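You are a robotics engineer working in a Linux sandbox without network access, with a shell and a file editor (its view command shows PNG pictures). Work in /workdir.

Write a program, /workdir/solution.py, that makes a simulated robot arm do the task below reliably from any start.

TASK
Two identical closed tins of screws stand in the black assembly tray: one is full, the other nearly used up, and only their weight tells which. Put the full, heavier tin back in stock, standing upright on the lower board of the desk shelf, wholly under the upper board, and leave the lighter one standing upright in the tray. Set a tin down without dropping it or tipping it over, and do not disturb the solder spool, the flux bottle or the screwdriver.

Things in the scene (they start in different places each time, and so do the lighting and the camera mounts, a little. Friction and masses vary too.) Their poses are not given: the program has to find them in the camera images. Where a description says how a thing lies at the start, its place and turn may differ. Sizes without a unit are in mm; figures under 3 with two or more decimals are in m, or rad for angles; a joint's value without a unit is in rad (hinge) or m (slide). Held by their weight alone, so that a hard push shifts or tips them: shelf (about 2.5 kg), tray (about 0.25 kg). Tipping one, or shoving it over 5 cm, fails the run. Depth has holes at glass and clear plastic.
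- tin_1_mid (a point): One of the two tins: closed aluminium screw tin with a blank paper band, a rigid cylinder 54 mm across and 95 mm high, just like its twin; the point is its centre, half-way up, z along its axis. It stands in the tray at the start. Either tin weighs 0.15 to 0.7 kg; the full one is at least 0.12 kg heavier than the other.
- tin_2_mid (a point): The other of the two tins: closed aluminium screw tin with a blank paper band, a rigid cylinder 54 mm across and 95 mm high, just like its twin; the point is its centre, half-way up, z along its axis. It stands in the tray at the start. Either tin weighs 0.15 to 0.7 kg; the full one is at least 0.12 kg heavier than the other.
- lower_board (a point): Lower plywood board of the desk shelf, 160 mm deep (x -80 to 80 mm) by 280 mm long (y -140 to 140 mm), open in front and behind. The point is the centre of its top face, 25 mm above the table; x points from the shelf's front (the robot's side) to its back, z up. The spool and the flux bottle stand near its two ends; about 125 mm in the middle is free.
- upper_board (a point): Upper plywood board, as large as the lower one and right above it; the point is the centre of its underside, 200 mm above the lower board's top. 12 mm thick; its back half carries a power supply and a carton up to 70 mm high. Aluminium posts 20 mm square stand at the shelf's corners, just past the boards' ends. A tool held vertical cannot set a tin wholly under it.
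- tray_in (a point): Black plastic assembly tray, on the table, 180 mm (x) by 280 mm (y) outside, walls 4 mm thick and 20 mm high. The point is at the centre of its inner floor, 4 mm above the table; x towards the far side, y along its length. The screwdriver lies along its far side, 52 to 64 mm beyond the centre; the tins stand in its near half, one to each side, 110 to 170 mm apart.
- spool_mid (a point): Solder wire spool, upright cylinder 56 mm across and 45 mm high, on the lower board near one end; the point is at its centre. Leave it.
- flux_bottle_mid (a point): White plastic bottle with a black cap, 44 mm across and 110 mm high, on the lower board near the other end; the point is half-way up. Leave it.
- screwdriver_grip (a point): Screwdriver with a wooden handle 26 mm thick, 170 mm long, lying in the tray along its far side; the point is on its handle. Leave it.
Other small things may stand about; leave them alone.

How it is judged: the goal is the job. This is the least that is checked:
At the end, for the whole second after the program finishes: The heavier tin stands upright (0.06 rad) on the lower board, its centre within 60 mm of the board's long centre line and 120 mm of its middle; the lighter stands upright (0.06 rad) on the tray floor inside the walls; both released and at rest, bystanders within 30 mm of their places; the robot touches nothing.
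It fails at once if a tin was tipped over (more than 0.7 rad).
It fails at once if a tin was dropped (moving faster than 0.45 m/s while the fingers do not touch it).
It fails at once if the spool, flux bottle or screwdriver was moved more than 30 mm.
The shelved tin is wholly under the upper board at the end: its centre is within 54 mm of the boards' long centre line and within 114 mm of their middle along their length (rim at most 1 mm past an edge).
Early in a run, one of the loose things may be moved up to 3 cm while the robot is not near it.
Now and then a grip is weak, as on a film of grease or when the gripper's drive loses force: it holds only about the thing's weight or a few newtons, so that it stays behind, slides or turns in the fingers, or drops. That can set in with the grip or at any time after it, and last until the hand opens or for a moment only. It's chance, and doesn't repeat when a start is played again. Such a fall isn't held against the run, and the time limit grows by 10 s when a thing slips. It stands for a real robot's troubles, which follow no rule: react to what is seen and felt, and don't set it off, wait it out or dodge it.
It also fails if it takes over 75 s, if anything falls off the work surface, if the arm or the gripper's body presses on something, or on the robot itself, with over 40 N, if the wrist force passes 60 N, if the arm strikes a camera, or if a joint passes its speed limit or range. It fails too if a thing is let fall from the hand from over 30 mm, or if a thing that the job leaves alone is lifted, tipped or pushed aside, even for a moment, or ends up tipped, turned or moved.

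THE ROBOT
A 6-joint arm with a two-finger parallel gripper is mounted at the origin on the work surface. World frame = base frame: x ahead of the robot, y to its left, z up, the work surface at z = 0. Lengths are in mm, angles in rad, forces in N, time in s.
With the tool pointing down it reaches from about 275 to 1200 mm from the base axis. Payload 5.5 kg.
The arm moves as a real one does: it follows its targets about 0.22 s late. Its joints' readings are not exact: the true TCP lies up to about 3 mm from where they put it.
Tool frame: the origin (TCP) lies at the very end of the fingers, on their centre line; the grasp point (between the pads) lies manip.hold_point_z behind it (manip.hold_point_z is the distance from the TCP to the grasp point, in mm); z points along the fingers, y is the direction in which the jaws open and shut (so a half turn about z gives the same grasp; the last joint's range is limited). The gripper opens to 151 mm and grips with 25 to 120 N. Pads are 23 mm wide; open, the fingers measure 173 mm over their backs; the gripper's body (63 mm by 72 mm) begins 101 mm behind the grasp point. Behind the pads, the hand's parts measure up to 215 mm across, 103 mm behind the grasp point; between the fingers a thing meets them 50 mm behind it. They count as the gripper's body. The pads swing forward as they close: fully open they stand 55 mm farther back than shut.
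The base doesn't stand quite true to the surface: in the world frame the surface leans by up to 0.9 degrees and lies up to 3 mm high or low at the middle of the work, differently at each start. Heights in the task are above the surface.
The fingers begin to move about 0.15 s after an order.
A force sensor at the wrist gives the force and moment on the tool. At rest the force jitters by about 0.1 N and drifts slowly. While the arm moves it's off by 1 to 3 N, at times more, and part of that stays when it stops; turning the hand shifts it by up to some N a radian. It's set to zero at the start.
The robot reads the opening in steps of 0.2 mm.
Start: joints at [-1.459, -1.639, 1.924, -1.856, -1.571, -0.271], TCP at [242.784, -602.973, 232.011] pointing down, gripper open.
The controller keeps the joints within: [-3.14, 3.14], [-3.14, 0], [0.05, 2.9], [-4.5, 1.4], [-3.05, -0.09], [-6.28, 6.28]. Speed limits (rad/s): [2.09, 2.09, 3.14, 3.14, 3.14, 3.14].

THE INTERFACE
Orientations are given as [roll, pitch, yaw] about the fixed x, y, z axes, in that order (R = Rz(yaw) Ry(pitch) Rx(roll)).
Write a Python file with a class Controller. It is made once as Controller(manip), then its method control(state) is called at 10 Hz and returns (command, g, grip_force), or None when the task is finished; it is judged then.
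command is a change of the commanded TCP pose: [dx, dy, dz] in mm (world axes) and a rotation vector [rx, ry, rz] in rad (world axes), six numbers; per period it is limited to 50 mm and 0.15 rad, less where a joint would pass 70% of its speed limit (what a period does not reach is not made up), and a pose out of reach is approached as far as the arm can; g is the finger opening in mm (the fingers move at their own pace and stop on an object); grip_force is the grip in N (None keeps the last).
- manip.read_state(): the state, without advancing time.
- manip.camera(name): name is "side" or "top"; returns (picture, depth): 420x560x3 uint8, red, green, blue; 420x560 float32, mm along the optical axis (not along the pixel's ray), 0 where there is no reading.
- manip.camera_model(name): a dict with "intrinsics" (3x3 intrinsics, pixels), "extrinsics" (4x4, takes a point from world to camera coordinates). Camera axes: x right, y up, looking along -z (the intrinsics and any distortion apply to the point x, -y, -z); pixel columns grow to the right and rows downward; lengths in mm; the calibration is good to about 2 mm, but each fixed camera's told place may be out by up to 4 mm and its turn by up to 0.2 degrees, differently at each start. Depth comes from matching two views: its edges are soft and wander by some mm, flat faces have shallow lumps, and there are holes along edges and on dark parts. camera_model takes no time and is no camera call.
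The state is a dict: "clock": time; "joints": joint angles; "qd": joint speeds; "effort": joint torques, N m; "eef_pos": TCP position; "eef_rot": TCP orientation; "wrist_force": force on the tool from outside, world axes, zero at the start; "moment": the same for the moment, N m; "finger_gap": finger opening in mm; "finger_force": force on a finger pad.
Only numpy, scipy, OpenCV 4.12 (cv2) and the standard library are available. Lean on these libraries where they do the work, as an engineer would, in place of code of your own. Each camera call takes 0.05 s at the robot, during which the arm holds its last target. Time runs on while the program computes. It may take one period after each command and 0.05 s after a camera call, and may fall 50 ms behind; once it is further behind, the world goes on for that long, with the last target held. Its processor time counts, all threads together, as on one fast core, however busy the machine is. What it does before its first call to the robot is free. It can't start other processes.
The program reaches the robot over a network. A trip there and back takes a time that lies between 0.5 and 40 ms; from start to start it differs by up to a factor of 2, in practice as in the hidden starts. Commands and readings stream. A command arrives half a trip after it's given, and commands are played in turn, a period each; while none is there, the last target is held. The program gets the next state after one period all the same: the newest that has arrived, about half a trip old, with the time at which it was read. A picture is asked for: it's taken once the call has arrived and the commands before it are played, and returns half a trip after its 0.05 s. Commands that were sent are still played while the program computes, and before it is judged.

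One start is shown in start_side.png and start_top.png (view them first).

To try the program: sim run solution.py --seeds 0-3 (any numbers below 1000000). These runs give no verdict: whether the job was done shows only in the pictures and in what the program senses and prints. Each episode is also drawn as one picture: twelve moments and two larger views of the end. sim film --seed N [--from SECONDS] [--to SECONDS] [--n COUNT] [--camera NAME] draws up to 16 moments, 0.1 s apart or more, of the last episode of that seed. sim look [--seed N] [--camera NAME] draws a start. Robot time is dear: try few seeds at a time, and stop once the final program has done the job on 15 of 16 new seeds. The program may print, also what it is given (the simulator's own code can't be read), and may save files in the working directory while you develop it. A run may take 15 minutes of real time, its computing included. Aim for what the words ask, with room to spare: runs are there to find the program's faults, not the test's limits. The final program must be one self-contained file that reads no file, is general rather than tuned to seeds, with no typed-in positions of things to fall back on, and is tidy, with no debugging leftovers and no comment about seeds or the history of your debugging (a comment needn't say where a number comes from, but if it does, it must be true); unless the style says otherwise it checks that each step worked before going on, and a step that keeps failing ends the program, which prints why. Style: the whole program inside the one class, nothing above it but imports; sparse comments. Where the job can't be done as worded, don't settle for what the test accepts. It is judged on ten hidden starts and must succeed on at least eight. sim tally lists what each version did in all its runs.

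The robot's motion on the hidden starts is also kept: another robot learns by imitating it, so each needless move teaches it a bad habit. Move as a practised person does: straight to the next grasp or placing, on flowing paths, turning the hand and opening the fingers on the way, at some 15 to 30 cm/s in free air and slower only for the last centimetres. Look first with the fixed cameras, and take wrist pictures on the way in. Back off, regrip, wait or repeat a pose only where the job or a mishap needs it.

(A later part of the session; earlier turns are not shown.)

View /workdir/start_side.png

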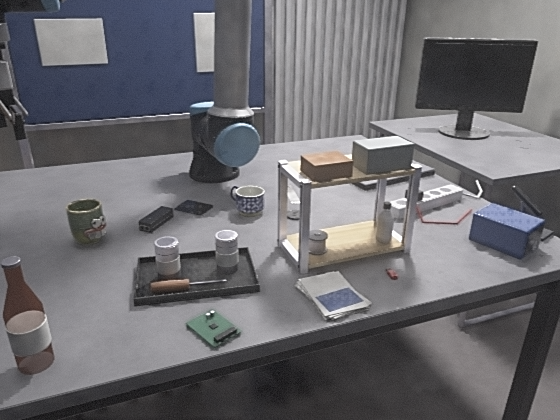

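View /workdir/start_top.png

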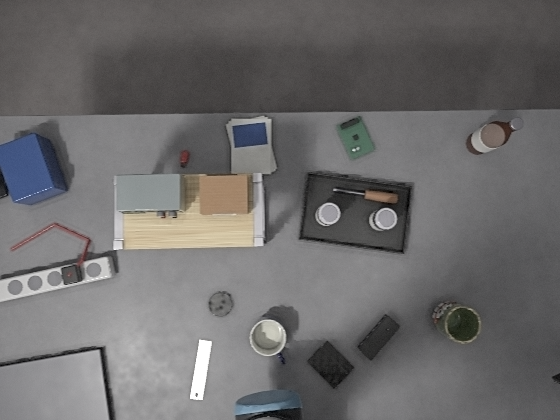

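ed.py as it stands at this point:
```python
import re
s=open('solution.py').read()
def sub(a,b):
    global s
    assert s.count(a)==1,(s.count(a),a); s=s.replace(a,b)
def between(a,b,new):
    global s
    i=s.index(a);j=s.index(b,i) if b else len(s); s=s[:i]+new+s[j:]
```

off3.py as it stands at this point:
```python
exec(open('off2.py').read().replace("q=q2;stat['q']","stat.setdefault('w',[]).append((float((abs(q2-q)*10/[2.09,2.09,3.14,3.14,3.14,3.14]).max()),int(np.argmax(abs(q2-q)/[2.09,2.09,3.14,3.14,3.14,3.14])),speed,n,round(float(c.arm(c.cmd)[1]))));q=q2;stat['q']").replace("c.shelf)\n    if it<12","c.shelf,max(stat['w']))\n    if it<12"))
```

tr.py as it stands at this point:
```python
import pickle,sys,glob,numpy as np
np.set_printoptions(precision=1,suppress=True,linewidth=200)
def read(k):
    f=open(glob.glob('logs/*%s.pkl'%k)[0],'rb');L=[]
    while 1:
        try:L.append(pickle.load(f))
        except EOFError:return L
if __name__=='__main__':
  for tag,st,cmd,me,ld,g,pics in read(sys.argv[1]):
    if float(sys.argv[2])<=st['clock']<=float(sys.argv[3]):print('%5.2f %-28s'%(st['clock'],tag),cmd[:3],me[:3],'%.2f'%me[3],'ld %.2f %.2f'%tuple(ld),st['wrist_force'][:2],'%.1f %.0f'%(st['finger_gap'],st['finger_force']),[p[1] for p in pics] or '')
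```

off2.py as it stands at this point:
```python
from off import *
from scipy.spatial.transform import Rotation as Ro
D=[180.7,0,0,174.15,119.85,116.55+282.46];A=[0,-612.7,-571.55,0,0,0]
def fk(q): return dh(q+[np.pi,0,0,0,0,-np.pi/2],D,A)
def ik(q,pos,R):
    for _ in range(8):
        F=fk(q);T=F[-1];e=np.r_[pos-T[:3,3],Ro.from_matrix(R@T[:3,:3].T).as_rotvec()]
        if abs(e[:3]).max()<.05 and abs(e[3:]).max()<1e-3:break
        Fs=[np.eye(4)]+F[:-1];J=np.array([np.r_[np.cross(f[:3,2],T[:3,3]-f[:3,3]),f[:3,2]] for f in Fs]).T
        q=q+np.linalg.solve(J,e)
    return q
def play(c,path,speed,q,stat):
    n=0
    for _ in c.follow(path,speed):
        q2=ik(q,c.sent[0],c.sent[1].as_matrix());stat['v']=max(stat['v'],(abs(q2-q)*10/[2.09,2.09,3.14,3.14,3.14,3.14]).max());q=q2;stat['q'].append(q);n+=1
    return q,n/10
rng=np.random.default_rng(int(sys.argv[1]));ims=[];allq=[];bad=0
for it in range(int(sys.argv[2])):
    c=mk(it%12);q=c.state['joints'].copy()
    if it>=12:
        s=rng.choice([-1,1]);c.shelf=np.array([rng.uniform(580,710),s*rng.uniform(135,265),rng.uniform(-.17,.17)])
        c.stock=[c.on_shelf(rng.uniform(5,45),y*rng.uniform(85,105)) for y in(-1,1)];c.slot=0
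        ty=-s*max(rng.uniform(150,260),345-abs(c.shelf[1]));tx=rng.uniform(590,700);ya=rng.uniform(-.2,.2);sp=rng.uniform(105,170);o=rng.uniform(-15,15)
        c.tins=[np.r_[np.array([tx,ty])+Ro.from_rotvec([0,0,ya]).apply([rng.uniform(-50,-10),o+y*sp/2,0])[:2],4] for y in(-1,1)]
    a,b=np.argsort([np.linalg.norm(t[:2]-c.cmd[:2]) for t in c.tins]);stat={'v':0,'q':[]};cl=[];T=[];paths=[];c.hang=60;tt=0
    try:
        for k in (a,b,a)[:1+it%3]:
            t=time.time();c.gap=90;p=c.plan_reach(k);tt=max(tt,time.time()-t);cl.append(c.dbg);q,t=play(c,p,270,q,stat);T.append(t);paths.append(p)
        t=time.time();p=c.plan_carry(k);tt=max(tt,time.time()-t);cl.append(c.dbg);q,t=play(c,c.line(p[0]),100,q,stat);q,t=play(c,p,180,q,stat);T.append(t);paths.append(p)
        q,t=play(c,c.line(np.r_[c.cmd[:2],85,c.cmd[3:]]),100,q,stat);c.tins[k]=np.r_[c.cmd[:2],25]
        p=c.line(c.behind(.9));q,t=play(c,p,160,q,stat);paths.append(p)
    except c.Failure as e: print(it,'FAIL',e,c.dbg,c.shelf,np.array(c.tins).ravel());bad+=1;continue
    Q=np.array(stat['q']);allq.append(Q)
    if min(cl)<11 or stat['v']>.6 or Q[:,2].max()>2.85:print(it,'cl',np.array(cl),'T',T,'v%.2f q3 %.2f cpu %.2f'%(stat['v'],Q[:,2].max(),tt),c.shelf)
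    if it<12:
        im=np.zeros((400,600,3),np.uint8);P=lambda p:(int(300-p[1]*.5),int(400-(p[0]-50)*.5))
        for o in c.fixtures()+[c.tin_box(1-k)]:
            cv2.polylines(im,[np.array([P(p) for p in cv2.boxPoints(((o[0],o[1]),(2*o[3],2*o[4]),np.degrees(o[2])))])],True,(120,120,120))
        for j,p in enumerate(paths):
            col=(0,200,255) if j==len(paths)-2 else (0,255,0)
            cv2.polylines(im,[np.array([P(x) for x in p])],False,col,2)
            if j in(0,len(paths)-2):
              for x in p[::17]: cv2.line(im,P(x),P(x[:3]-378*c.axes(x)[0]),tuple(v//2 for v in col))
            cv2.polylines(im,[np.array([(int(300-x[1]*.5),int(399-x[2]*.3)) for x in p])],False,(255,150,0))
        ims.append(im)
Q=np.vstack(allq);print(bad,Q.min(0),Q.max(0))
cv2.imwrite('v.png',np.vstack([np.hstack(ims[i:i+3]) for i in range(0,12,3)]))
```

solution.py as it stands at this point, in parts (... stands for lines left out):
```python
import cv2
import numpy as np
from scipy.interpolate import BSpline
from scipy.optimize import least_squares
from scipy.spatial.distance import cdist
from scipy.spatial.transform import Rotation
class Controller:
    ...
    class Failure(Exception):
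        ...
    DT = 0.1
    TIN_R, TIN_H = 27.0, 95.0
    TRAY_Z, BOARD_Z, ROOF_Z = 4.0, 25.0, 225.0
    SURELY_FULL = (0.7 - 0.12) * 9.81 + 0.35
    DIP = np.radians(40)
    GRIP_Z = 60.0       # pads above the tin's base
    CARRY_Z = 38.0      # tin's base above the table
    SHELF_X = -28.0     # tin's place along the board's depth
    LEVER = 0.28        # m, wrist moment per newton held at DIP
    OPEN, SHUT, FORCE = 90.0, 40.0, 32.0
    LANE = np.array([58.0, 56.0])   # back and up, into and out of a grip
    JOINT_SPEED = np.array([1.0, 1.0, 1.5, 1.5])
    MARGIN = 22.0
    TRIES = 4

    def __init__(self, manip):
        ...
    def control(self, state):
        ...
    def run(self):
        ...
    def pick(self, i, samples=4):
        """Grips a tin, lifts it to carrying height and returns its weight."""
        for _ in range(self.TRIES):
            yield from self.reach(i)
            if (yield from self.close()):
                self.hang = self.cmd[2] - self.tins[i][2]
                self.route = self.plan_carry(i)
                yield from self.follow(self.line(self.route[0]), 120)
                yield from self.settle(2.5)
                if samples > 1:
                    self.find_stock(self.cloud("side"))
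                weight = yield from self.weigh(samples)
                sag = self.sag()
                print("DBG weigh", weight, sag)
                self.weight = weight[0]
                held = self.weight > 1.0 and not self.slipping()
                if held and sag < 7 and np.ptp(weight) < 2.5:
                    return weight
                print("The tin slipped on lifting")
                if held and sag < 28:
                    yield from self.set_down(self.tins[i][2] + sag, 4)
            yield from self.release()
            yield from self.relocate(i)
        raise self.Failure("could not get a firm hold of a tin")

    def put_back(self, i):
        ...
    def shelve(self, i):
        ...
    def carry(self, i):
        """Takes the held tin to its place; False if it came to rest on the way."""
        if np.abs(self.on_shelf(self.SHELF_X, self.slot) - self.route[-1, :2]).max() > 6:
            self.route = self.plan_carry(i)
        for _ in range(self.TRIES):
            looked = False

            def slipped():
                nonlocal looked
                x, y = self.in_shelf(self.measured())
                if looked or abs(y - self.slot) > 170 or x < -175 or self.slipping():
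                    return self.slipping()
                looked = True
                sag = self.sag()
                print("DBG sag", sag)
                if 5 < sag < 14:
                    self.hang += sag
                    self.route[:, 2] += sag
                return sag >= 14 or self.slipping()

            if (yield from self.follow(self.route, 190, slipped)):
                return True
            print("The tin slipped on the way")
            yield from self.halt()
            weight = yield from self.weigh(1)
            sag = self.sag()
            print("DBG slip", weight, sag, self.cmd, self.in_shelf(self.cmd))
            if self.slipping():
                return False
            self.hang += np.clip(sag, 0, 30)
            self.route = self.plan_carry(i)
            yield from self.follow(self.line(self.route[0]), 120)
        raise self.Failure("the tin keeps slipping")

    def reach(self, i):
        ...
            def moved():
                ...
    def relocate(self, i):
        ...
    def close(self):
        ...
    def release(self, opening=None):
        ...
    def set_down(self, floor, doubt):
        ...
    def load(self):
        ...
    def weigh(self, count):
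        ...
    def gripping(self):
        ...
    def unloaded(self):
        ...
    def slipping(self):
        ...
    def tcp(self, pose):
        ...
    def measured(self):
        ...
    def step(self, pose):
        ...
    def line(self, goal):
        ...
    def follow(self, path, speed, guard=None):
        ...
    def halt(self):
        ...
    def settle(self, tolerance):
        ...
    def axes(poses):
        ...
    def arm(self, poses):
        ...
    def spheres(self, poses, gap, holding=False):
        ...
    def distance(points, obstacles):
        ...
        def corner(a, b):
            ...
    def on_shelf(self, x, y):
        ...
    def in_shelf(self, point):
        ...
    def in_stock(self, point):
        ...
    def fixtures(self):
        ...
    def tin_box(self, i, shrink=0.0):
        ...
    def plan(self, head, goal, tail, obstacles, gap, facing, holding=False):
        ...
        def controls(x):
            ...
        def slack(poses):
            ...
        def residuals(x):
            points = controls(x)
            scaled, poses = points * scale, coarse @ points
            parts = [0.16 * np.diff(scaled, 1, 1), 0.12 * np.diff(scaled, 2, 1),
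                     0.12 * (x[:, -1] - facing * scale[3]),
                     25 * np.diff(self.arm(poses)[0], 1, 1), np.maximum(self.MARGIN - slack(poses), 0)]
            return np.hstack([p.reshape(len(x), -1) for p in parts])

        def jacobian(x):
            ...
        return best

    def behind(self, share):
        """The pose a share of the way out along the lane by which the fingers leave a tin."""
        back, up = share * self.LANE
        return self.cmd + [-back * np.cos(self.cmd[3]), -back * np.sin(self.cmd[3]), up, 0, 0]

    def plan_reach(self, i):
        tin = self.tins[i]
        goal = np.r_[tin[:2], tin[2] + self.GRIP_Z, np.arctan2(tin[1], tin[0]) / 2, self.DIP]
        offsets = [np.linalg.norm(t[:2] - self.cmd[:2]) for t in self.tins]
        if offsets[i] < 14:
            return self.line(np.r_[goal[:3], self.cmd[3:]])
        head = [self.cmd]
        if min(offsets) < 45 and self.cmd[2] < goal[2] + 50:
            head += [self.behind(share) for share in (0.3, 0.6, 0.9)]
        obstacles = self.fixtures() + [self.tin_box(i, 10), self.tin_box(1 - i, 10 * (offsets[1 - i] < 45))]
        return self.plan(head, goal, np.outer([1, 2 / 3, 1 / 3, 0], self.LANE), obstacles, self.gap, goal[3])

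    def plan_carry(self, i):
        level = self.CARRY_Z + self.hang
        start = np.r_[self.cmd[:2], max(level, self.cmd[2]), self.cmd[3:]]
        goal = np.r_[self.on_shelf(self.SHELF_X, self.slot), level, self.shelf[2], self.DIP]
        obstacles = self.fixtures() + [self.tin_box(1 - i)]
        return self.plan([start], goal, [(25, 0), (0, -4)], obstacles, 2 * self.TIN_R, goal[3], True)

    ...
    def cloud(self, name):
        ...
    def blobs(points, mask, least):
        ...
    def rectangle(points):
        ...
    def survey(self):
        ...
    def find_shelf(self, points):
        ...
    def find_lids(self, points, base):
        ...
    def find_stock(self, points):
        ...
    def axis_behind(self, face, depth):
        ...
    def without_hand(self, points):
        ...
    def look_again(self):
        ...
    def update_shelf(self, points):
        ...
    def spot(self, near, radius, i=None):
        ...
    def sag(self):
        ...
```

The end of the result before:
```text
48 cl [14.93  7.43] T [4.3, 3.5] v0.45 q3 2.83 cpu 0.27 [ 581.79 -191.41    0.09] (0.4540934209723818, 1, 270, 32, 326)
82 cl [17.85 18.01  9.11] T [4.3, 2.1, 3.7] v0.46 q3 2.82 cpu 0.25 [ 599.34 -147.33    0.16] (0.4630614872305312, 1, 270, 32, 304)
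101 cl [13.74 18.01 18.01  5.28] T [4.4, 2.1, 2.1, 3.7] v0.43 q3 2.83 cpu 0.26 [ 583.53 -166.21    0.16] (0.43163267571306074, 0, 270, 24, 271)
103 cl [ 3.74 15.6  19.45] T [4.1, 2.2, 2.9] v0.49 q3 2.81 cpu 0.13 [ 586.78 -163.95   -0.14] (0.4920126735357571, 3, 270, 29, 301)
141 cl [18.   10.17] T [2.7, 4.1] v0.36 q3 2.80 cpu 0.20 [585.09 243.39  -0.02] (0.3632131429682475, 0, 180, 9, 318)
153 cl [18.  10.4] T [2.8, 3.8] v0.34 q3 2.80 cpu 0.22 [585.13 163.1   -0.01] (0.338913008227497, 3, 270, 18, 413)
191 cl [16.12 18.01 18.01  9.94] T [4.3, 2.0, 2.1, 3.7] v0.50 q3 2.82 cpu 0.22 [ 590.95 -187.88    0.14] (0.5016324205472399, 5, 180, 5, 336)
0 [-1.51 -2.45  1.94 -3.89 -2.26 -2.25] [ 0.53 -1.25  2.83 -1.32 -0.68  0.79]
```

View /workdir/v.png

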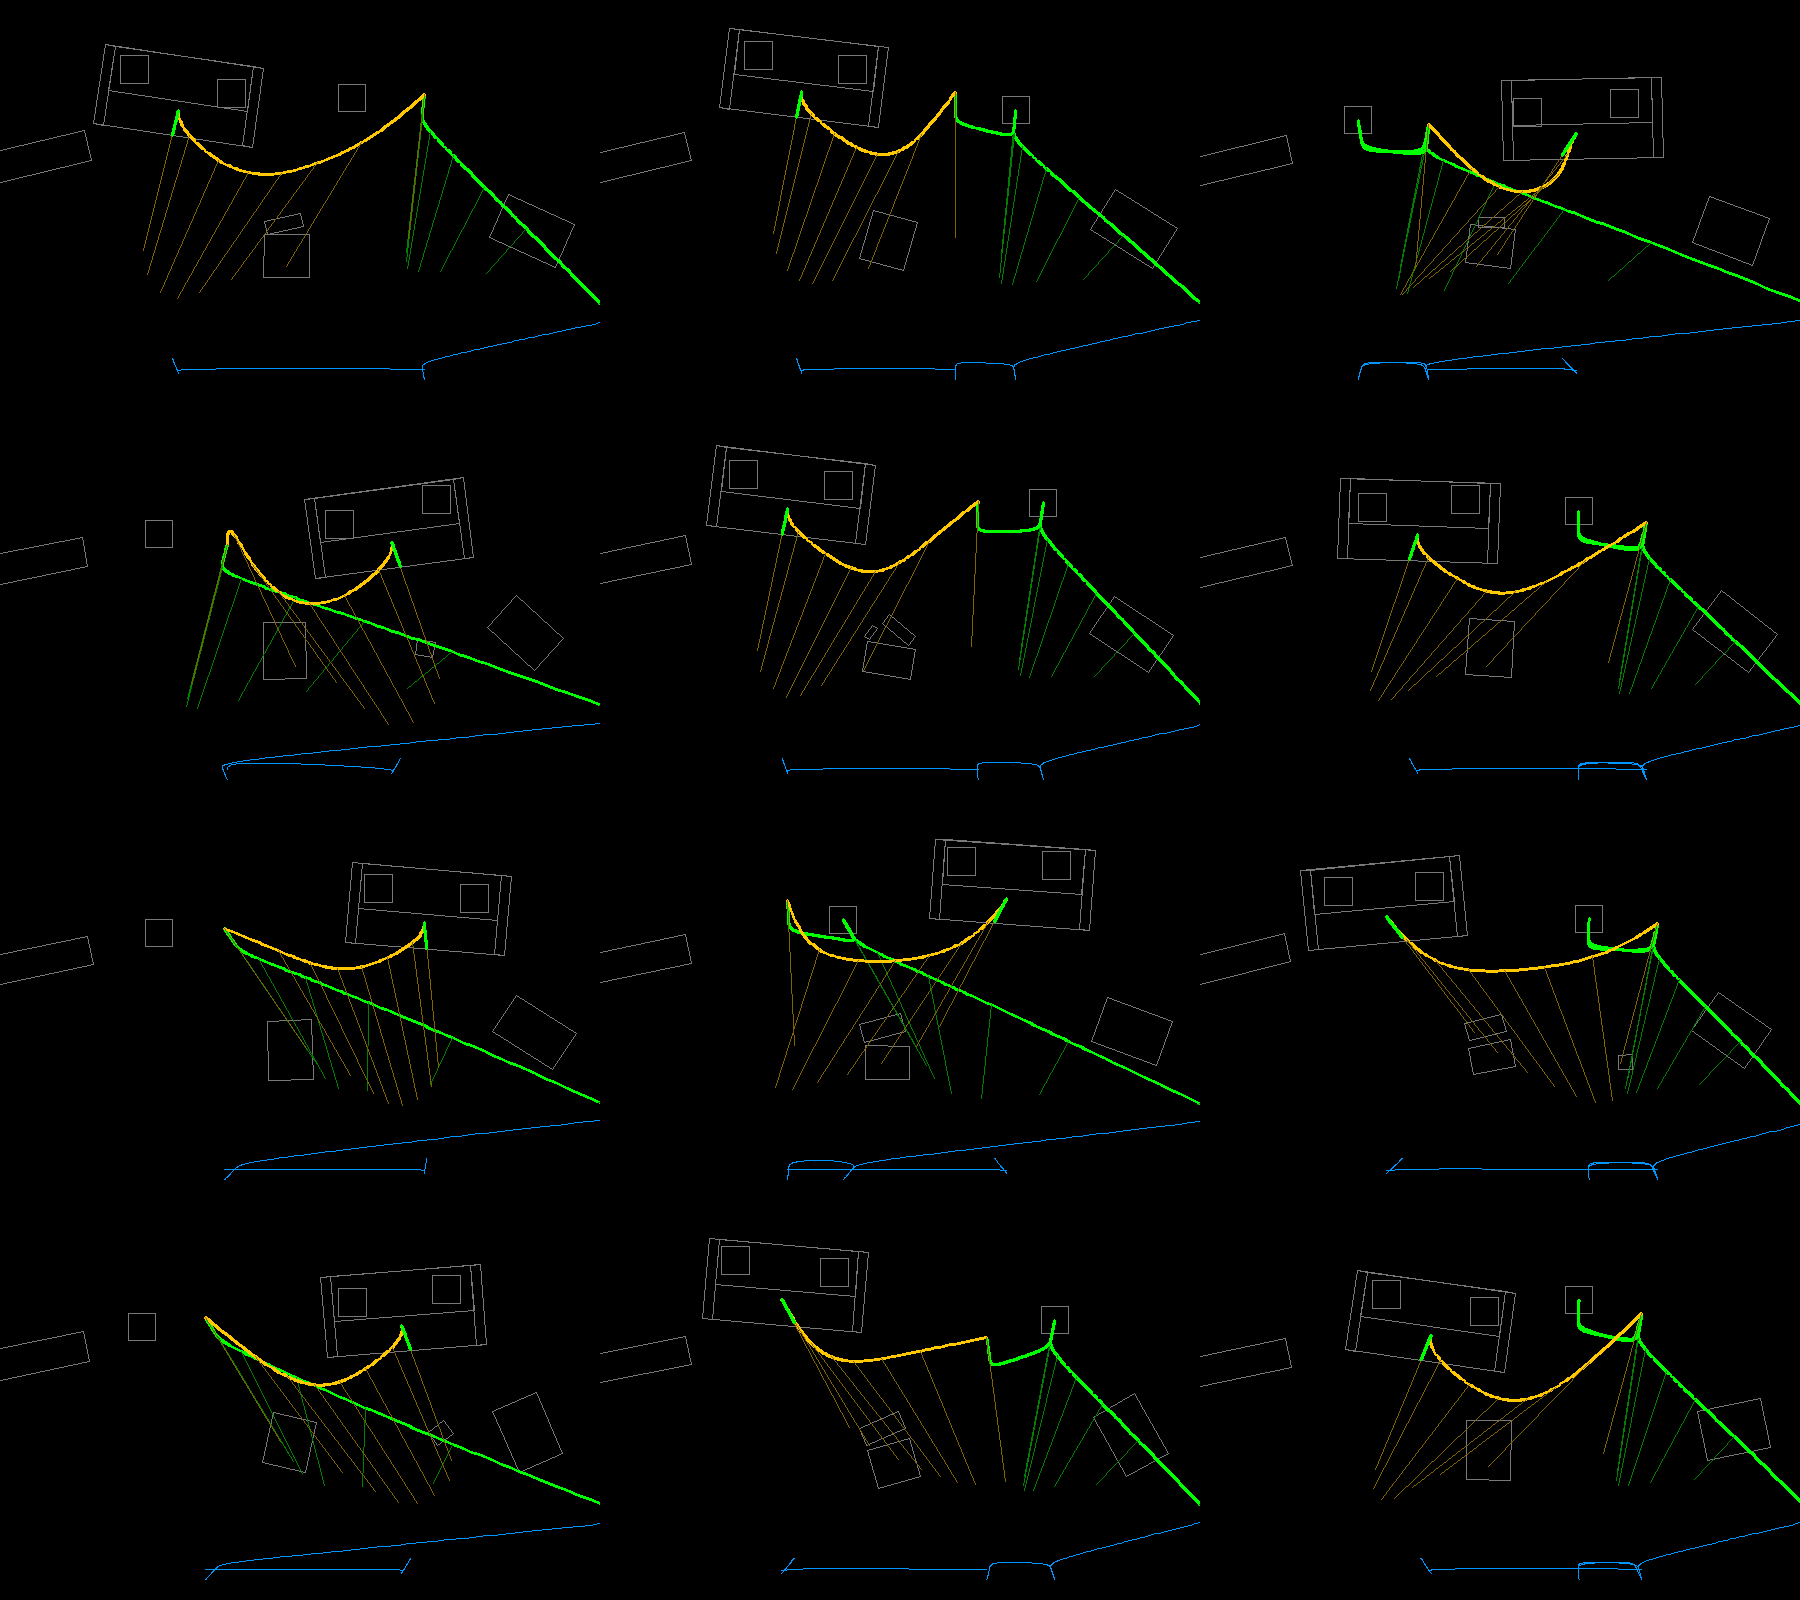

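```bash
cd /workdir; cat > e.py <<'E'
from ed import *
import ed
sub('''                self.route = self.plan_carry(i)
                yield from self.follow(self.line(self.route[0]), 120)
                yield from self.settle(2.5)
                if samples > 1:
                    self.find_stock(self.cloud("side"))
''','''                yield from self.follow(self.line(self.raised()), 120)
                self.update_shelf(self.without_hand(self.cloud("top")))
                self.find_stock(self.cloud("side"))
                self.route = self.plan_carry(i)
                yield from self.settle(2.0)
''')
sub('''        if np.abs(self.on_shelf(self.SHELF_X, self.slot) - self.route[-1, :2]).max() > 6:
            self.route = self.plan_carry(i)
''','')
sub('''            self.route = self.plan_carry(i)
            yield from self.follow(self.line(self.route[0]), 120)
        raise''','''            yield from self.follow(self.line(self.raised()), 120)
            self.route = self.plan_carry(i)
        raise''')
sub('''        level = self.CARRY_Z + self.hang
        start = np.r_[self.cmd[:2], max(level, self.cmd[2]), self.cmd[3:]]
        goal = np.r_[self.on_shelf(self.SHELF_X, self.slot), level, self.shelf[2], self.DIP]
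''','''        goal = np.r_[self.on_shelf(self.SHELF_X, self.slot), self.CARRY_Z + self.hang, self.shelf[2], self.DIP]
''')
sub('self.plan([start], goal','self.plan([self.cmd], goal')
sub('''    def plan_reach(''','''    def raised(self):
        return np.r_[self.cmd[:2], max(self.CARRY_Z + self.hang, self.cmd[2]), self.cmd[3:]]

    def plan_reach(''')
sub('0.12 * np.diff(scaled, 2, 1)','(0.12 if holding else 0.3) * np.diff(scaled, 2, 1)')
open('solution.py','w').write(ed.s)
E
python3 e.py; python3 off3.py 0 100 | tail
cat > inj.txt <<'E'

_D = Controller
class Controller(_D):
    k = 0; on = None; done = False
    def inject(s, r):
        g = s.script; names = []
        while g is not None and getattr(g, 'gi_frame', None): names.append(g.gi_code.co_name); g = g.gi_yieldfrom
        if 'carry' in names and not s.done and s.on is None:
            if s.k == 0:
                n = len(open('/workdir/cnt').read()); open('/workdir/cnt', 'a').write('x'); s.frac = FR[n % len(FR)]
            s.k += 1
            u = np.argmin(np.linalg.norm(s.route[:, :2] - s.cmd[:2], axis=1))
            L = np.r_[0, np.cumsum(np.linalg.norm(np.diff(s.route[:, :2], axis=0), axis=1))]
            if L[u] / L[-1] >= s.frac: s.on = s.state['finger_gap'] + EXTRA; print('INJECT', s.frac, s.state['clock'])
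        if s.on and r[1] > 60: s.on = None; s.done = True
        return (r[0], s.on, r[2]) if s.on else r
E
: > cnt; (cat solution.py wrap.txt inj.txt; echo "FR=[0.3,0.55,0.8,0.93]; EXTRA=1.5") > inj.py; sim run inj.py --seeds 4-7 | grep -v "DBG look"
```

```text
91 cl [ 18.    18.01 -65.  ] T [3.0, 2.3, 3.2] v0.48 q3 2.80 cpu 0.05 [657.24 205.1   -0.17] (0.4757422902352291, 3, 180, 21, 306)
92 cl [ 18.    18.01  18.01 -65.  ] T [3.0, 2.2, 2.2, 3.3] v0.31 q3 2.80 cpu 0.07 [689.36 172.28   0.01] (0.3071615369071859, 1, 270, 16, 378)
93 cl [ 15.56 -65.  ] T [2.9, 4.1] v0.48 q3 2.81 cpu 0.05 [621.99 253.64  -0.12] (0.48294923825665326, 3, 180, 28, 298)
94 cl [ 18.    18.01 -65.  ] T [4.1, 2.1, 3.5] v0.46 q3 2.80 cpu 0.06 [ 588.01 -205.88   -0.09] (0.46349822869275137, 1, 270, 30, 299)
95 cl [ 16.88  18.01  18.01 -65.  ] T [2.8, 2.1, 2.0, 3.9] v0.45 q3 2.82 cpu 0.06 [648.86 219.67   0.1 ] (0.45064585394188644, 3, 180, 29, 315)
96 cl [ 18. -65.] T [2.9, 3.5] v0.36 q3 2.80 cpu 0.07 [601.25 146.49  -0.07] (0.35750810358776197, 0, 180, 9, 307)
97 cl [ 18.    18.01 -65.  ] T [2.8, 2.3, 3.1] v0.43 q3 2.81 cpu 0.04 [653.21 261.89   0.1 ] (0.42702173282357514, 3, 180, 21, 330)
98 cl [  9.9   18.01  18.01 -65.  ] T [4.3, 2.1, 2.1, 3.0] v0.49 q3 2.83 cpu 0.15 [ 589.78 -138.31   -0.1 ] (0.4931448819722734, 0, 270, 24, 306)
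99 cl [ 18. -65.] T [2.9, 3.6] v0.44 q3 2.80 cpu 0.04 [643.98 236.74   0.07] (0.44104392129644265, 3, 180, 27, 320)
0 [-1.54 -2.47  1.94 -3.89 -2.23 -2.22] [ 0.51 -1.24  2.83 -1.36 -0.68  0.71]
seed 4: ran (23.55 s)
  peaks (forces smoothed over 0.04 s; joint_speed as a share of its limit): {'wrist_N': 17.35, 'joint_speed': 0.33}
  printed:
    LOG /workdir/logs/1799217859_11349.pkl
    DBG weigh [5.98388873 5.60380108] -0.26354585237419315
    DBG touch 0.5414901715661671
    DBG weigh [2.82817216 2.52294938] -0.2746122367287285
    The tins weigh 5.98 N and 2.83 N
    DBG touch 0.2616623917494252
    DBG weigh [5.89878794 5.48977436] 0.007375231228110124
    DBG sag 1.6267946962841506
    INJECT 0.93 19.0417
    DBG touch -0.7294984051086999
    DBG spot [631.92551683 225.30806205] [array([636.75453528, 218.860696  ,  25.        ])] [[-22.41185165   1.26506606]]
    DBG spot [ 647.5686754  -155.51919543] [array([ 648.62628174, -157.23808289,    5.43685913])] [[  35.80749648 -370.48987654]]
    Done
seed 5: ran (22.91 s)
  peaks (forces smoothed over 0.04 s; joint_speed as a share of its limit): {'wrist_N': 18.22, 'joint_speed': 0.41}
  printed:
    LOG /workdir/logs/1799217859_11350.pkl
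    DBG weigh [1.82281777 1.69460968] -0.4662202494209282
    DBG touch 0.2478861132478869
    DBG weigh [6.26301572 5.87981754] 2.9180137064820144
    The tins weigh 1.82 N and 6.26 N
    INJECT 0.55 13.3833
    The tin slipped on the way
    DBG slip [-0.60563872 -0.44477431] 44.53034934330887 [ 5.34714742e+02 -1.60433195e+00  1.03981731e+02  5.02405408e-01
      6.98584682e-01] [-160.60676272  213.15392383]
    DBG spot [534.7147416   -1.60433195] [array([5.34274780e+02, 4.72525924e-01, 9.52911377e-03])] [[-161.18857951  215.19558831]]
    DBG weigh [6.18916355 5.4799567 ] 4.635035482840522
    DBG sag 3.6734230003850428
    DBG touch -1.1931511480352839
    DBG spot [ 652.94749514 -214.58616496] [array([ 658.5345955 , -215.83156359,   25.        ])] [[-22.34045074   7.95380209]]
    DBG spot [610.4509864  113.88426968] [array([609.51885986, 114.35111237,   4.92142487])] [[-93.95822948 333.98146289]]
    Done
seed 6: ran (26.76 s)
  peaks (forces smoothed over 0.04 s; joint_speed as a share of its limit): {'wrist_N': 16.7, 'joint_speed': 0.39}
  printed:
    LOG /workdir/logs/1799217859_11348.pkl
    DBG weigh [6.03345224 5.63048718] 0.026647039607013312
    DBG touch 0.4363008692795205
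    DBG weigh [2.32570679 2.06656479] 1.6951411541321022
    The tins weigh 6.03 N and 2.33 N
    DBG touch 0.22184567979512337
    DBG weigh [5.9449266  5.82179885] 1.7551507075066866
    DBG sag 1.863180060068089
    INJECT 0.8 18.4417
    The tin slipped on the way
    DBG slip [-0.74449458 -0.67665586] 40.07103747163819 [497.13030186  90.5271943   99.66638155  -0.55718846   0.69973937] [-108.35929325  -73.48960588]
    DBG spot [497.13030186  90.5271943 ] [array([489.56594849,  87.20005798,   1.02352905])] [[-115.7906487   -77.10405388]]
    DBG weigh [6.24996758 6.18369486] 3.2683084712299433
    DBG sag 2.289465748343673
    DBG touch 2.103609148941075
    DBG spot [580.37457668 164.24807818] [array([582.38964768, 165.35127873,  25.        ])] [[-26.02866612   4.5454343 ]]
    DBG spot [ 626.84861115 -157.5348618 ] [array([ 627.65661621, -159.47698975,    3.76786041])] [[  31.6476681  -318.31048234]]
    Done
seed 7: ran (23.4 s)
  peaks (forces smoothed over 0.04 s; joint_speed as a share of its limit): {'wrist_N': 17.73, 'joint_speed': 0.47}
  printed:
    LOG /workdir/logs/1799217859_11352.pkl
    DBG weigh [2.23439799 1.93808849] 0.10453718768121689
    DBG touch 0.21523044685102377
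    DBG weigh [5.94688842 5.34211063] 0.27139150980468685
    The tins weigh 2.23 N and 5.95 N
    INJECT 0.3 13.0833
    The tin slipped on the way
    DBG slip [-1.74381392 -2.53435398] 38.88806389047562 [498.87173606 127.28660924  97.83419276   0.77464848   0.7018122 ] [-166.02643858  371.64205877]
    DBG spot [498.87173606 127.28660924] [array([5.01282837e+02, 1.29504257e+02, 1.38092041e-03])] [[-163.81579779  374.05958585]]
    DBG weigh [5.69779048 5.388707  ] 1.7046343323717679
    DBG sag 2.601460573497775
    DBG touch -1.4569407855019278
    DBG spot [ 604.93300866 -247.5517154 ] [array([ 610.19098947, -248.23026298,   25.        ])] [[-22.70306953   7.13786211]]
    DBG spot [593.93016073 148.90978307] [array([596.0847168 , 147.27957153,   4.40329742])] [[-70.90248993 399.95312658]]
    Done
seed 4 drawn, picture: /workdir/pics/film_21_4.png
seed 5 drawn, picture: /workdir/pics/film_21_5.png
seed 6 drawn, picture: /workdir/pics/film_21_6.png
seed 7 drawn, picture: /workdir/pics/film_21_7.png
4 run
```

```bash
cd /workdir; sed -i 's/LEVER = 0.28 /LEVER = 0.29 /' solution.py; sed -i 's/t=time.time();p=c.plan_carry(k);/q,t=play(c,c.line(c.raised()),120,q,stat);t=time.time();p=c.plan_carry(k);/' off2.py
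python3 - <<'E'
s=open('inj.txt').read()
s=s.replace("if L[u] / L[-1] >= s.frac:","x, y = s.in_shelf(s.cmd)\n            if (s.route[0,0]-s.cmd[0] > s.frac if s.frac > 1 else (x > s.frac and abs(y) < 120) if s.frac < 0 else L[u] / L[-1] >= s.frac):")
open('inj.txt','w').write(s)
E
: > cnt; (cat solution.py wrap.txt inj.txt; echo "FR=[30,50,-98,-82]; EXTRA=1.5") > inj.py; sim run inj.py --seeds 8-11 | grep -v "DBG look"
```

```text
seed 8: ran (24.78 s)
  peaks (forces smoothed over 0.04 s; joint_speed as a share of its limit): {'wrist_N': 16.76, 'joint_speed': 0.43}
  printed:
    LOG /workdir/logs/1799217951_16969.pkl
    DBG weigh [5.78876063 5.616389  ] 0.57674512422048
    DBG touch 0.41956412286945977
    DBG weigh [2.05962231 1.97137393] 0.4226064984213167
    The tins weigh 5.79 N and 2.06 N
    DBG touch 0.1894639326117158
    DBG weigh [5.77181854 5.44058424] 1.6825485550396024
    DBG sag 4.385925589446174
    INJECT -82 18.925
    The tin slipped on the way
    DBG slip [0.69087182 0.40223875] 13.17155914872049 [559.05927404 168.36501938  98.19522071   0.67500235   0.70411541] [-90.77293779 -54.60326975]
    DBG spot [559.05927404 168.36501938] [] None
    DBG spot [559.05927404 168.36501938] [] None
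    DBG spot [559.05927404 168.36501938] [] None
    DBG spot [559.05927404 168.36501938] [] None
    Stopped: lost sight of a tin, or it has fallen over
seed 9: ran (18.73 s)
  peaks (forces smoothed over 0.04 s; joint_speed as a share of its limit): {'wrist_N': 17.37, 'joint_speed': 0.42}
  printed:
    LOG /workdir/logs/1799217951_16971.pkl
    DBG weigh [2.62142351 2.65065053] 0.8724416261692909
    DBG touch 0.2107149314242065
    DBG weigh [5.33099736 5.27486535] 2.117881086497391
    The tins weigh 2.62 N and 5.33 N
    INJECT 50 12.875
    The tin slipped on the way
    DBG slip [-0.03341663  0.31746697] 16.670848862660023 [551.01493227 252.35350976  97.07259259   0.70940396   0.70861301] [-43.5209133  462.59789859]
    DBG spot [551.01493227 252.35350976] [] None
    DBG spot [551.01493227 252.35350976] [] None
    DBG spot [551.01493227 252.35350976] [] None
    DBG spot [551.01493227 252.35350976] [] None
    Stopped: lost sight of a tin, or it has fallen over
seed 10: ran (21.45 s)
  peaks (forces smoothed over 0.04 s; joint_speed as a share of its limit): {'wrist_N': 15.93, 'joint_speed': 0.45}
  printed:
    LOG /workdir/logs/1799217952_16972.pkl
    DBG weigh [2.06151039 2.18391674] 0.10768067760884037
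    DBG touch 0.1727031217226056
    DBG weigh [4.85410324 4.81427225] 1.806030620486581
    The tins weigh 2.06 N and 4.85 N
    INJECT 30 11.525
    The tin slipped on the way
    DBG slip [-1.66383458 -1.83080935] 37.81873724007545 [ 5.49974409e+02 -4.12067403e+01  9.93169234e+01  3.71019580e-01
      6.99366031e-01] [-103.16294501 -282.37284768]
    DBG spot [549.9744089  -41.20674034] [array([545.34735107, -41.28837967,   0.74420166])] [[-107.75850631 -282.91795816]]
    DBG weigh [4.86124764 5.00705113] 1.358834335028405
    DBG sag 0.7822011707459069
    DBG touch -1.847300291530786
    DBG spot [653.6909573  238.39285685] [array([657.21980584, 242.85109123,  25.        ])] [[-24.93588753  11.00566946]]
    DBG spot [ 609.76646279 -309.37976502] [array([ 609.46600342, -312.60577393,    5.69637299])] [[ -16.76215672 -546.44024255]]
    Done
seed 11: ran (24.36 s, 0.07 s of it while the program computed)
  peaks (forces smoothed over 0.04 s; joint_speed as a share of its limit): {'wrist_N': 16.47, 'joint_speed': 0.39}
  printed:
    LOG /workdir/logs/1799217951_16970.pkl
    DBG weigh [5.58668761 5.22194274] 1.4941582901136314
    DBG touch 0.3986152075623579
    DBG weigh [2.18995617 1.94750601] -1.466444818322401
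    The tins weigh 5.59 N and 2.19 N
    DBG touch 0.2498547101468489
    DBG weigh [5.47255006 5.16950257] 1.8769713317406627
    DBG sag 2.570902136522818
    INJECT -98 18.3917
    The tin slipped on the way
    DBG slip [1.64265523 1.36102285] 12.340112173636385 [509.99863463  97.11312173  99.53272414  -0.5348014    0.69969913] [-90.08855319 -56.30014834]
    DBG spot [509.99863463  97.11312173] [] None
    DBG spot [509.99863463  97.11312173] [] None
    DBG spot [509.99863463  97.11312173] [] None
    DBG spot [509.99863463  97.11312173] [] None
    Stopped: lost sight of a tin, or it has fallen over
seed 8 drawn, picture: /workdir/pics/film_25_8.png
seed 9 drawn, picture: /workdir/pics/film_25_9.png
seed 10 drawn, picture: /workdir/pics/film_25_10.png
seed 11 drawn, picture: /workdir/pics/film_25_11.png
4 run
```

View /workdir/pics/film_25_9.png

View /workdir/pics/film_25_11.png

```bash
cd /workdir; python3 tr.py 16971 12.6 15; python3 tr.py 16970 18.2 20.5;  python3 tr.py 16969 18.8 20.8
```

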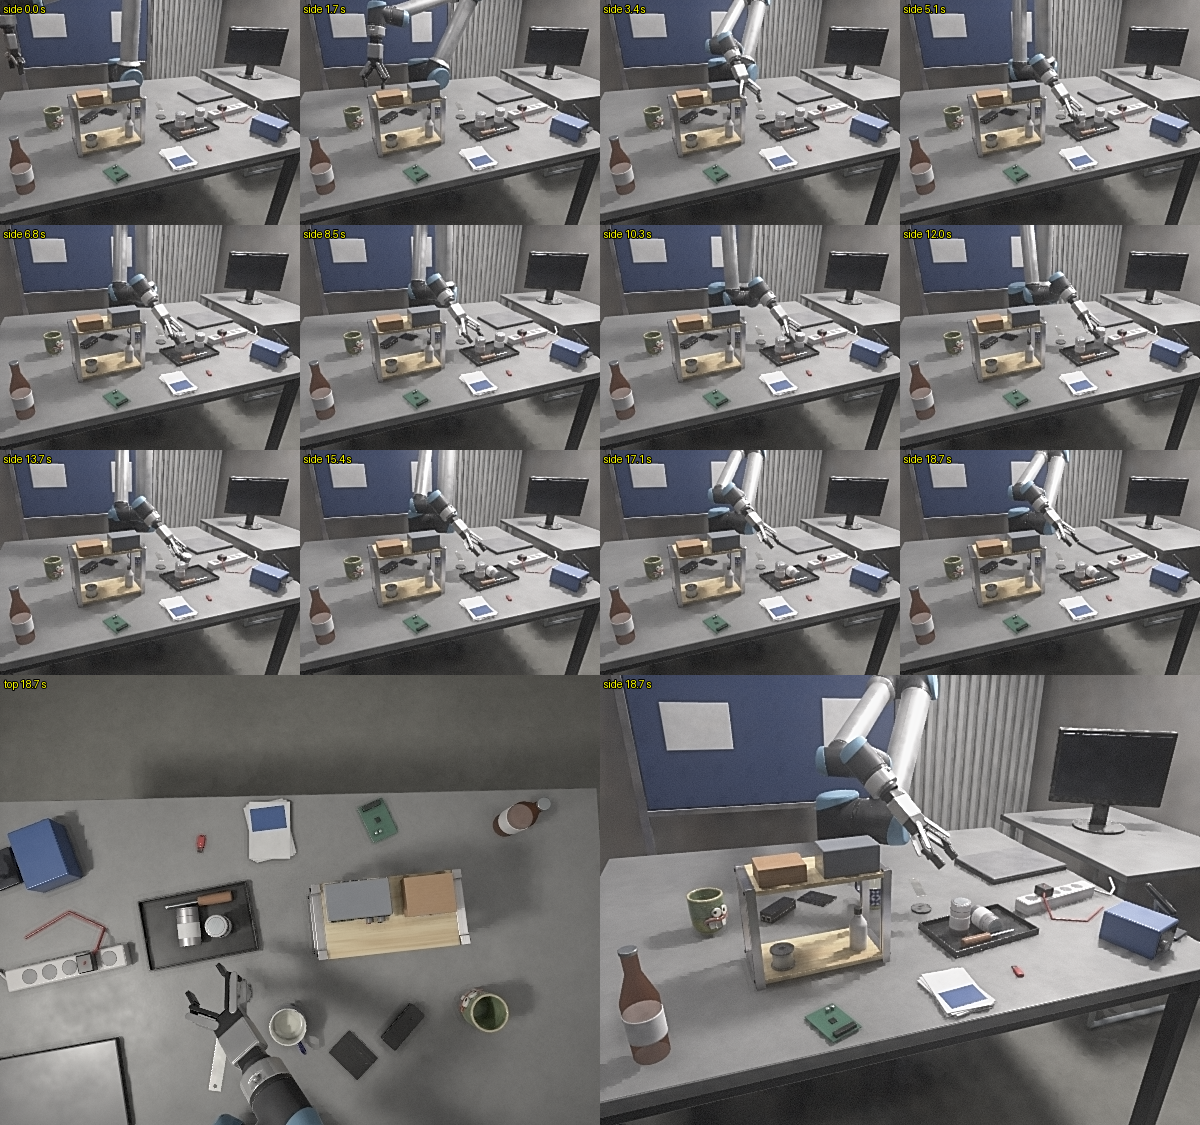

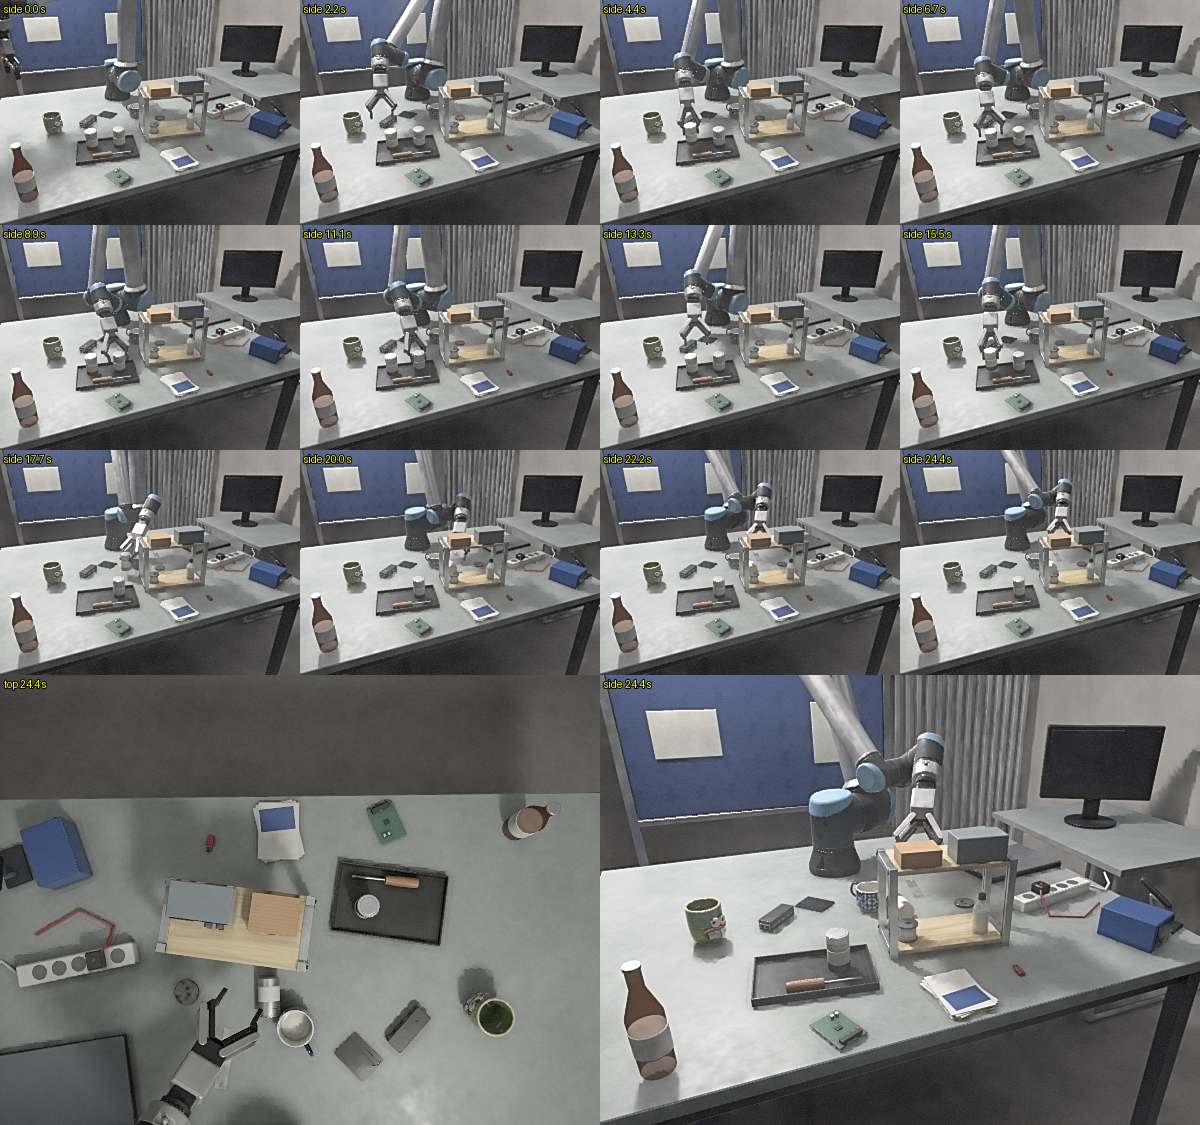

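```text
12.68 shelve/carry/follow          [559.8 267.8  98.9] [587.  304.9  97.3] 0.58 ld 4.73 5.21 [0.3 1.8] 52.6 34 
12.78 shelve/carry/follow          [549.6 252.1  99.1] [579.6 294.8  97.1] 0.61 ld 4.94 6.08 [0.4 0.1] 52.6 34 
12.88 shelve/carry/follow          [540.7 237.   99.3] [570.4 281.8  96.9] 0.64 ld 5.14 4.65 [-0.2  0.6] 52.6 34 
12.97 shelve/carry/follow          [532.9 222.5  99.4] [560.5 267.3  96.9] 0.68 ld 5.26 4.68 [-0.5  0.3] 52.6 34 
13.07 shelve/carry/halt            [544.5 241.7  97.9] [551.  252.4  97.1] 0.71 ld 0.24 -0.29 [-1.6  1.1] 54.1 0 
13.18 shelve/carry/halt            [551.  252.4  97.1] [543.4 239.1  97.9] 0.73 ld -1.39 -1.71 [-1.4 -1.9] 54.1 2 
13.28 shelve/carry/halt            [551.  252.4  97.1] [542.1 236.9  98. ] 0.74 ld 2.79 1.57 [-0.8 -2.4] 54.1 2 
13.38 shelve/carry/halt            [551.  252.4  97.1] [545.6 242.1  97.8] 0.73 ld -0.10 -0.12 [ 0.4 -1. ] 54.1 2 
13.47 shelve/carry/halt            [551.  252.4  97.1] [548.4 247.2  97.4] 0.72 ld -0.11 0.17 [0.3 0.1] 54.1 1 
13.57 shelve/carry/weigh           [551.  252.4  97.1] [549.8 250.   97.1] 0.71 ld 0.32 0.72 [ 0.5 -0.2] 54.1 1 
13.68 shelve/release               [551.  252.4  97.1] [550.7 251.6  97.1] 0.71 ld -0.02 0.27 [ 0.8 -0.6] 54.1 1 ['top']
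13.82 shelve/release               [551.  252.4  97.1] [551.  252.   97.1] 0.71 ld -0.00 0.28 [ 0.7 -0.8] 54.1 1 
13.93 shelve/release               [551.  252.4  97.1] [551.  252.2  97.1] 0.71 ld 0.84 1.01 [ 0.6 -0.7] 60.5 1 
14.03 shelve/relocate/follow       [549.9 251.4  98.5] [551.  252.2  97. ] 0.71 ld 0.61 0.57 [ 0.1 -0.4] 76.4 1 ['top']
14.18 shelve/relocate/follow       [546.6 248.6 102.7] [551.  252.1  97.1] 0.71 ld 0.89 1.19 [ 0.5 -0.6] 80.1 1 
14.28 shelve/relocate/follow       [541.9 244.5 108.7] [550.5 251.8  97.7] 0.71 ld 0.92 1.45 [ 0.6 -0.2] 80.1 1 
14.38 shelve/relocate/follow       [538.4 241.5 113.1] [548.9 250.4  99.7] 0.71 ld 0.69 1.39 [ 1.1 -0.2] 80.1 1 
14.47 shelve/relocate/follow       [536.3 239.7 115.8] [546.  247.9 103.5] 0.71 ld -0.12 0.19 [-0.4  0.2] 80.1 0 
14.57 shelve/relocate/follow       [535.6 239.1 116.7] [542.6 244.9 107.9] 0.71 ld -0.10 -0.16 [-0.   0.1] 80.1 0 
14.68 shelve/relocate/settle       [535.6 239.1 116.7] [539.7 242.4 111.7] 0.71 ld -0.10 -0.44 [-0.5  0.1] 80.1 0 
14.78 shelve/relocate/settle       [535.6 239.1 116.7] [537.7 240.7 114.3] 0.71 ld -0.09 -0.36 [-0.3  0.1] 80.1 0 
14.88 shelve/relocate/follow       [534.5 238.2 118.1] [536.6 239.8 115.7] 0.71 ld -0.05 -0.70 [-0.6  0.1] 80.1 0 ['top']
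18.29 shelve/carry/follow          [498.7  86.  100.5] [469.7  38.4 101.4] -0.70 ld 5.81 5.87 [-1.2 -0.3] 52.4 34 
18.39 shelve/carry/follow          [511.  100.2  99.9] [477.5  53.2 101. ] -0.66 ld 5.80 5.37 [-0.5 -0.3] 52.4 34 
18.49 shelve/carry/follow          [524.3 113.6  99.2] [487.   68.2 100.5] -0.62 ld 5.80 5.83 [-0.4  0.3] 52.4 34 
18.59 shelve/carry/follow          [538.5 125.3  98.2] [497.9  83.   99.9] -0.58 ld 5.20 4.98 [-1.3  0.4] 54.0 3 
18.69 shelve/carry/halt            [510.   97.1  99.5] [510.   97.1  99.5] -0.53 ld 1.28 -0.69 [-2.4 -0.3] 54.0 2 
18.79 shelve/carry/halt            [510.   97.1  99.5] [521.9 108.8  99.4] -0.50 ld -2.58 -1.94 [2.  1.8] 54.0 2 
18.89 shelve/carry/halt            [510.   97.1  99.5] [521.1 107.8  99.4] -0.50 ld -2.09 -2.45 [1.7 1.8] 54.0 3 
18.99 shelve/carry/halt            [510.   97.1  99.5] [515.8 102.8  99.4] -0.52 ld -0.02 -0.15 [0.1 0.4] 54.0 3 
19.09 shelve/carry/halt            [510.   97.1  99.5] [512.6  99.8  99.4] -0.53 ld 1.22 1.24 [-0.   0.9] 54.0 3 
19.19 shelve/carry/weigh           [510.   97.1  99.5] [511.1  98.4  99.4] -0.53 ld 1.71 1.35 [0.2 1. ] 54.0 3 
19.29 shelve/release               [510.   97.1  99.5] [510.2  97.5  99.4] -0.53 ld 1.69 1.55 [0.2 1. ] 54.0 3 ['top']
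19.45 shelve/release               [510.   97.1  99.5] [510.1  97.3  99.4] -0.53 ld 1.69 1.64 [0.1 1. ] 54.0 3 
19.55 shelve/release               [510.   97.1  99.5] [510.   97.2  99.5] -0.53 ld -0.03 -0.28 [-0.4  0.2] 60.3 0 
19.65 shelve/relocate/follow       [508.7  97.9 100.9] [509.9  97.1  99.4] -0.53 ld 0.41 0.11 [-0.6  0. ] 76.2 0 ['side']
19.80 shelve/relocate/follow       [505.  100.1 105.1] [509.9  97.2  99.6] -0.53 ld 0.04 0.11 [0.  0.1] 80.1 0 
19.90 shelve/relocate/follow       [499.7 103.2 111.1] [509.4  97.5 100.2] -0.53 ld 0.03 0.30 [ 0.2 -0.4] 80.1 0 
20.00 shelve/relocate/follow       [495.7 105.6 115.6] [507.6  98.6 102.2] -0.53 ld -0.02 0.55 [0.1 0.1] 80.1 0 
20.10 shelve/relocate/follow       [493.4 107.  118.2] [504.3 100.5 105.9] -0.53 ld 0.04 0.58 [-0.1 -0.2] 80.1 0 
20.20 shelve/relocate/follow       [492.5 107.5 119.1] [500.5 102.9 110.2] -0.53 ld 0.01 -0.56 [0.3 0.2] 80.1 0 
20.30 shelve/relocate/settle       [492.5 107.5 119.1] [497.1 104.9 114.1] -0.53 ld -0.03 -0.55 [-0.5  0.1] 80.1 0 
20.40 shelve/relocate/settle       [492.5 107.5 119.1] [494.8 106.2 116.7] -0.53 ld -0.02 -0.56 [-0.2 -0.2] 80.1 0 
20.50 shelve/relocate/follow       [491.3 108.2 120.5] [493.6 106.9 118.1] -0.53 ld 0.01 -0.21 [-0.4  0.4] 80.1 0 ['side']
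18.82 shelve/carry/follow          [559.9 173.2  99.1] [530.3 124.   98.9] 0.68 ld 5.92 5.18 [1.  0.2] 52.6 34 
18.93 shelve/carry/follow          [572.5 186.8  98.5] [538.5 139.4  98.7] 0.68 ld 5.86 5.69 [0.  0.8] 52.6 34 
19.02 shelve/carry/follow          [585.3 199.3  97.7] [548.1 154.2  98.4] 0.68 ld 5.81 4.86 [-0.3 -0.4] 52.6 34 
19.12 shelve/carry/halt            [566.8 177.4  98.1] [559.1 168.4  98.2] 0.68 ld 0.10 -0.76 [-0.1  0.6] 54.1 0 
19.23 shelve/carry/halt            [559.1 168.4  98.2] [570.1 180.6  98.3] 0.67 ld -1.20 -0.37 [3.1 2.5] 54.1 0 
19.32 shelve/carry/halt            [559.1 168.4  98.2] [571.3 182.5  97.9] 0.67 ld -1.41 -0.22 [1.8 2.7] 54.1 1 
19.43 shelve/carry/halt            [559.1 168.4  98.2] [566.5 177.2  97.8] 0.67 ld 0.56 -0.07 [-0.2  1.1] 54.1 0 
19.52 shelve/carry/halt            [559.1 168.4  98.2] [562.7 172.5  98. ] 0.67 ld 0.82 0.38 [0.4 0.8] 54.1 0 
19.62 shelve/carry/weigh           [559.1 168.4  98.2] [560.6 170.2  98.1] 0.67 ld 0.76 0.30 [-0.3  1.3] 54.1 0 
19.73 shelve/release               [559.1 168.4  98.2] [559.4 168.9  98.1] 0.67 ld 0.73 0.53 [0.  1.2] 54.1 0 ['top']
19.88 shelve/release               [559.1 168.4  98.2] [559.1 168.6  98.1] 0.67 ld 0.70 0.70 [0.1 1.1] 54.1 0 
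19.98 shelve/release               [559.1 168.4  98.2] [559.1 168.5  98.2] 0.67 ld 0.01 -0.33 [0.5 0.2] 60.5 0 
20.07 shelve/relocate/follow       [557.9 167.5  99.6] [559.  168.5  98.1] 0.67 ld 1.12 0.05 [-0.8  0.7] 76.4 1 ['side']
20.23 shelve/relocate/follow       [554.5 164.7 103.8] [558.8 168.5  98. ] 0.68 ld 1.11 0.99 [-0.2  1.1] 80.1 1 
20.33 shelve/relocate/follow       [549.7 160.9 109.8] [558.3 168.   98.7] 0.68 ld 1.20 0.90 [0.1 0.8] 80.1 1 
20.43 shelve/relocate/follow       [546.1 158.  114.2] [556.7 166.7 100.7] 0.68 ld 1.20 1.13 [-0.4  1.6] 80.1 1 
20.53 shelve/relocate/follow       [544.  156.3 116.9] [553.7 164.2 104.4] 0.68 ld 1.31 1.46 [-0.6  1.1] 80.1 1 
20.63 shelve/relocate/follow       [543.2 155.7 117.8] [550.3 161.3 108.8] 0.68 ld 0.28 -0.31 [0.4 0.8] 80.1 0 
20.73 shelve/relocate/settle       [543.2 155.7 117.8] [547.4 158.8 112.8] 0.68 ld -0.10 -0.41 [ 0.5 -0. ] 80.1 0
```

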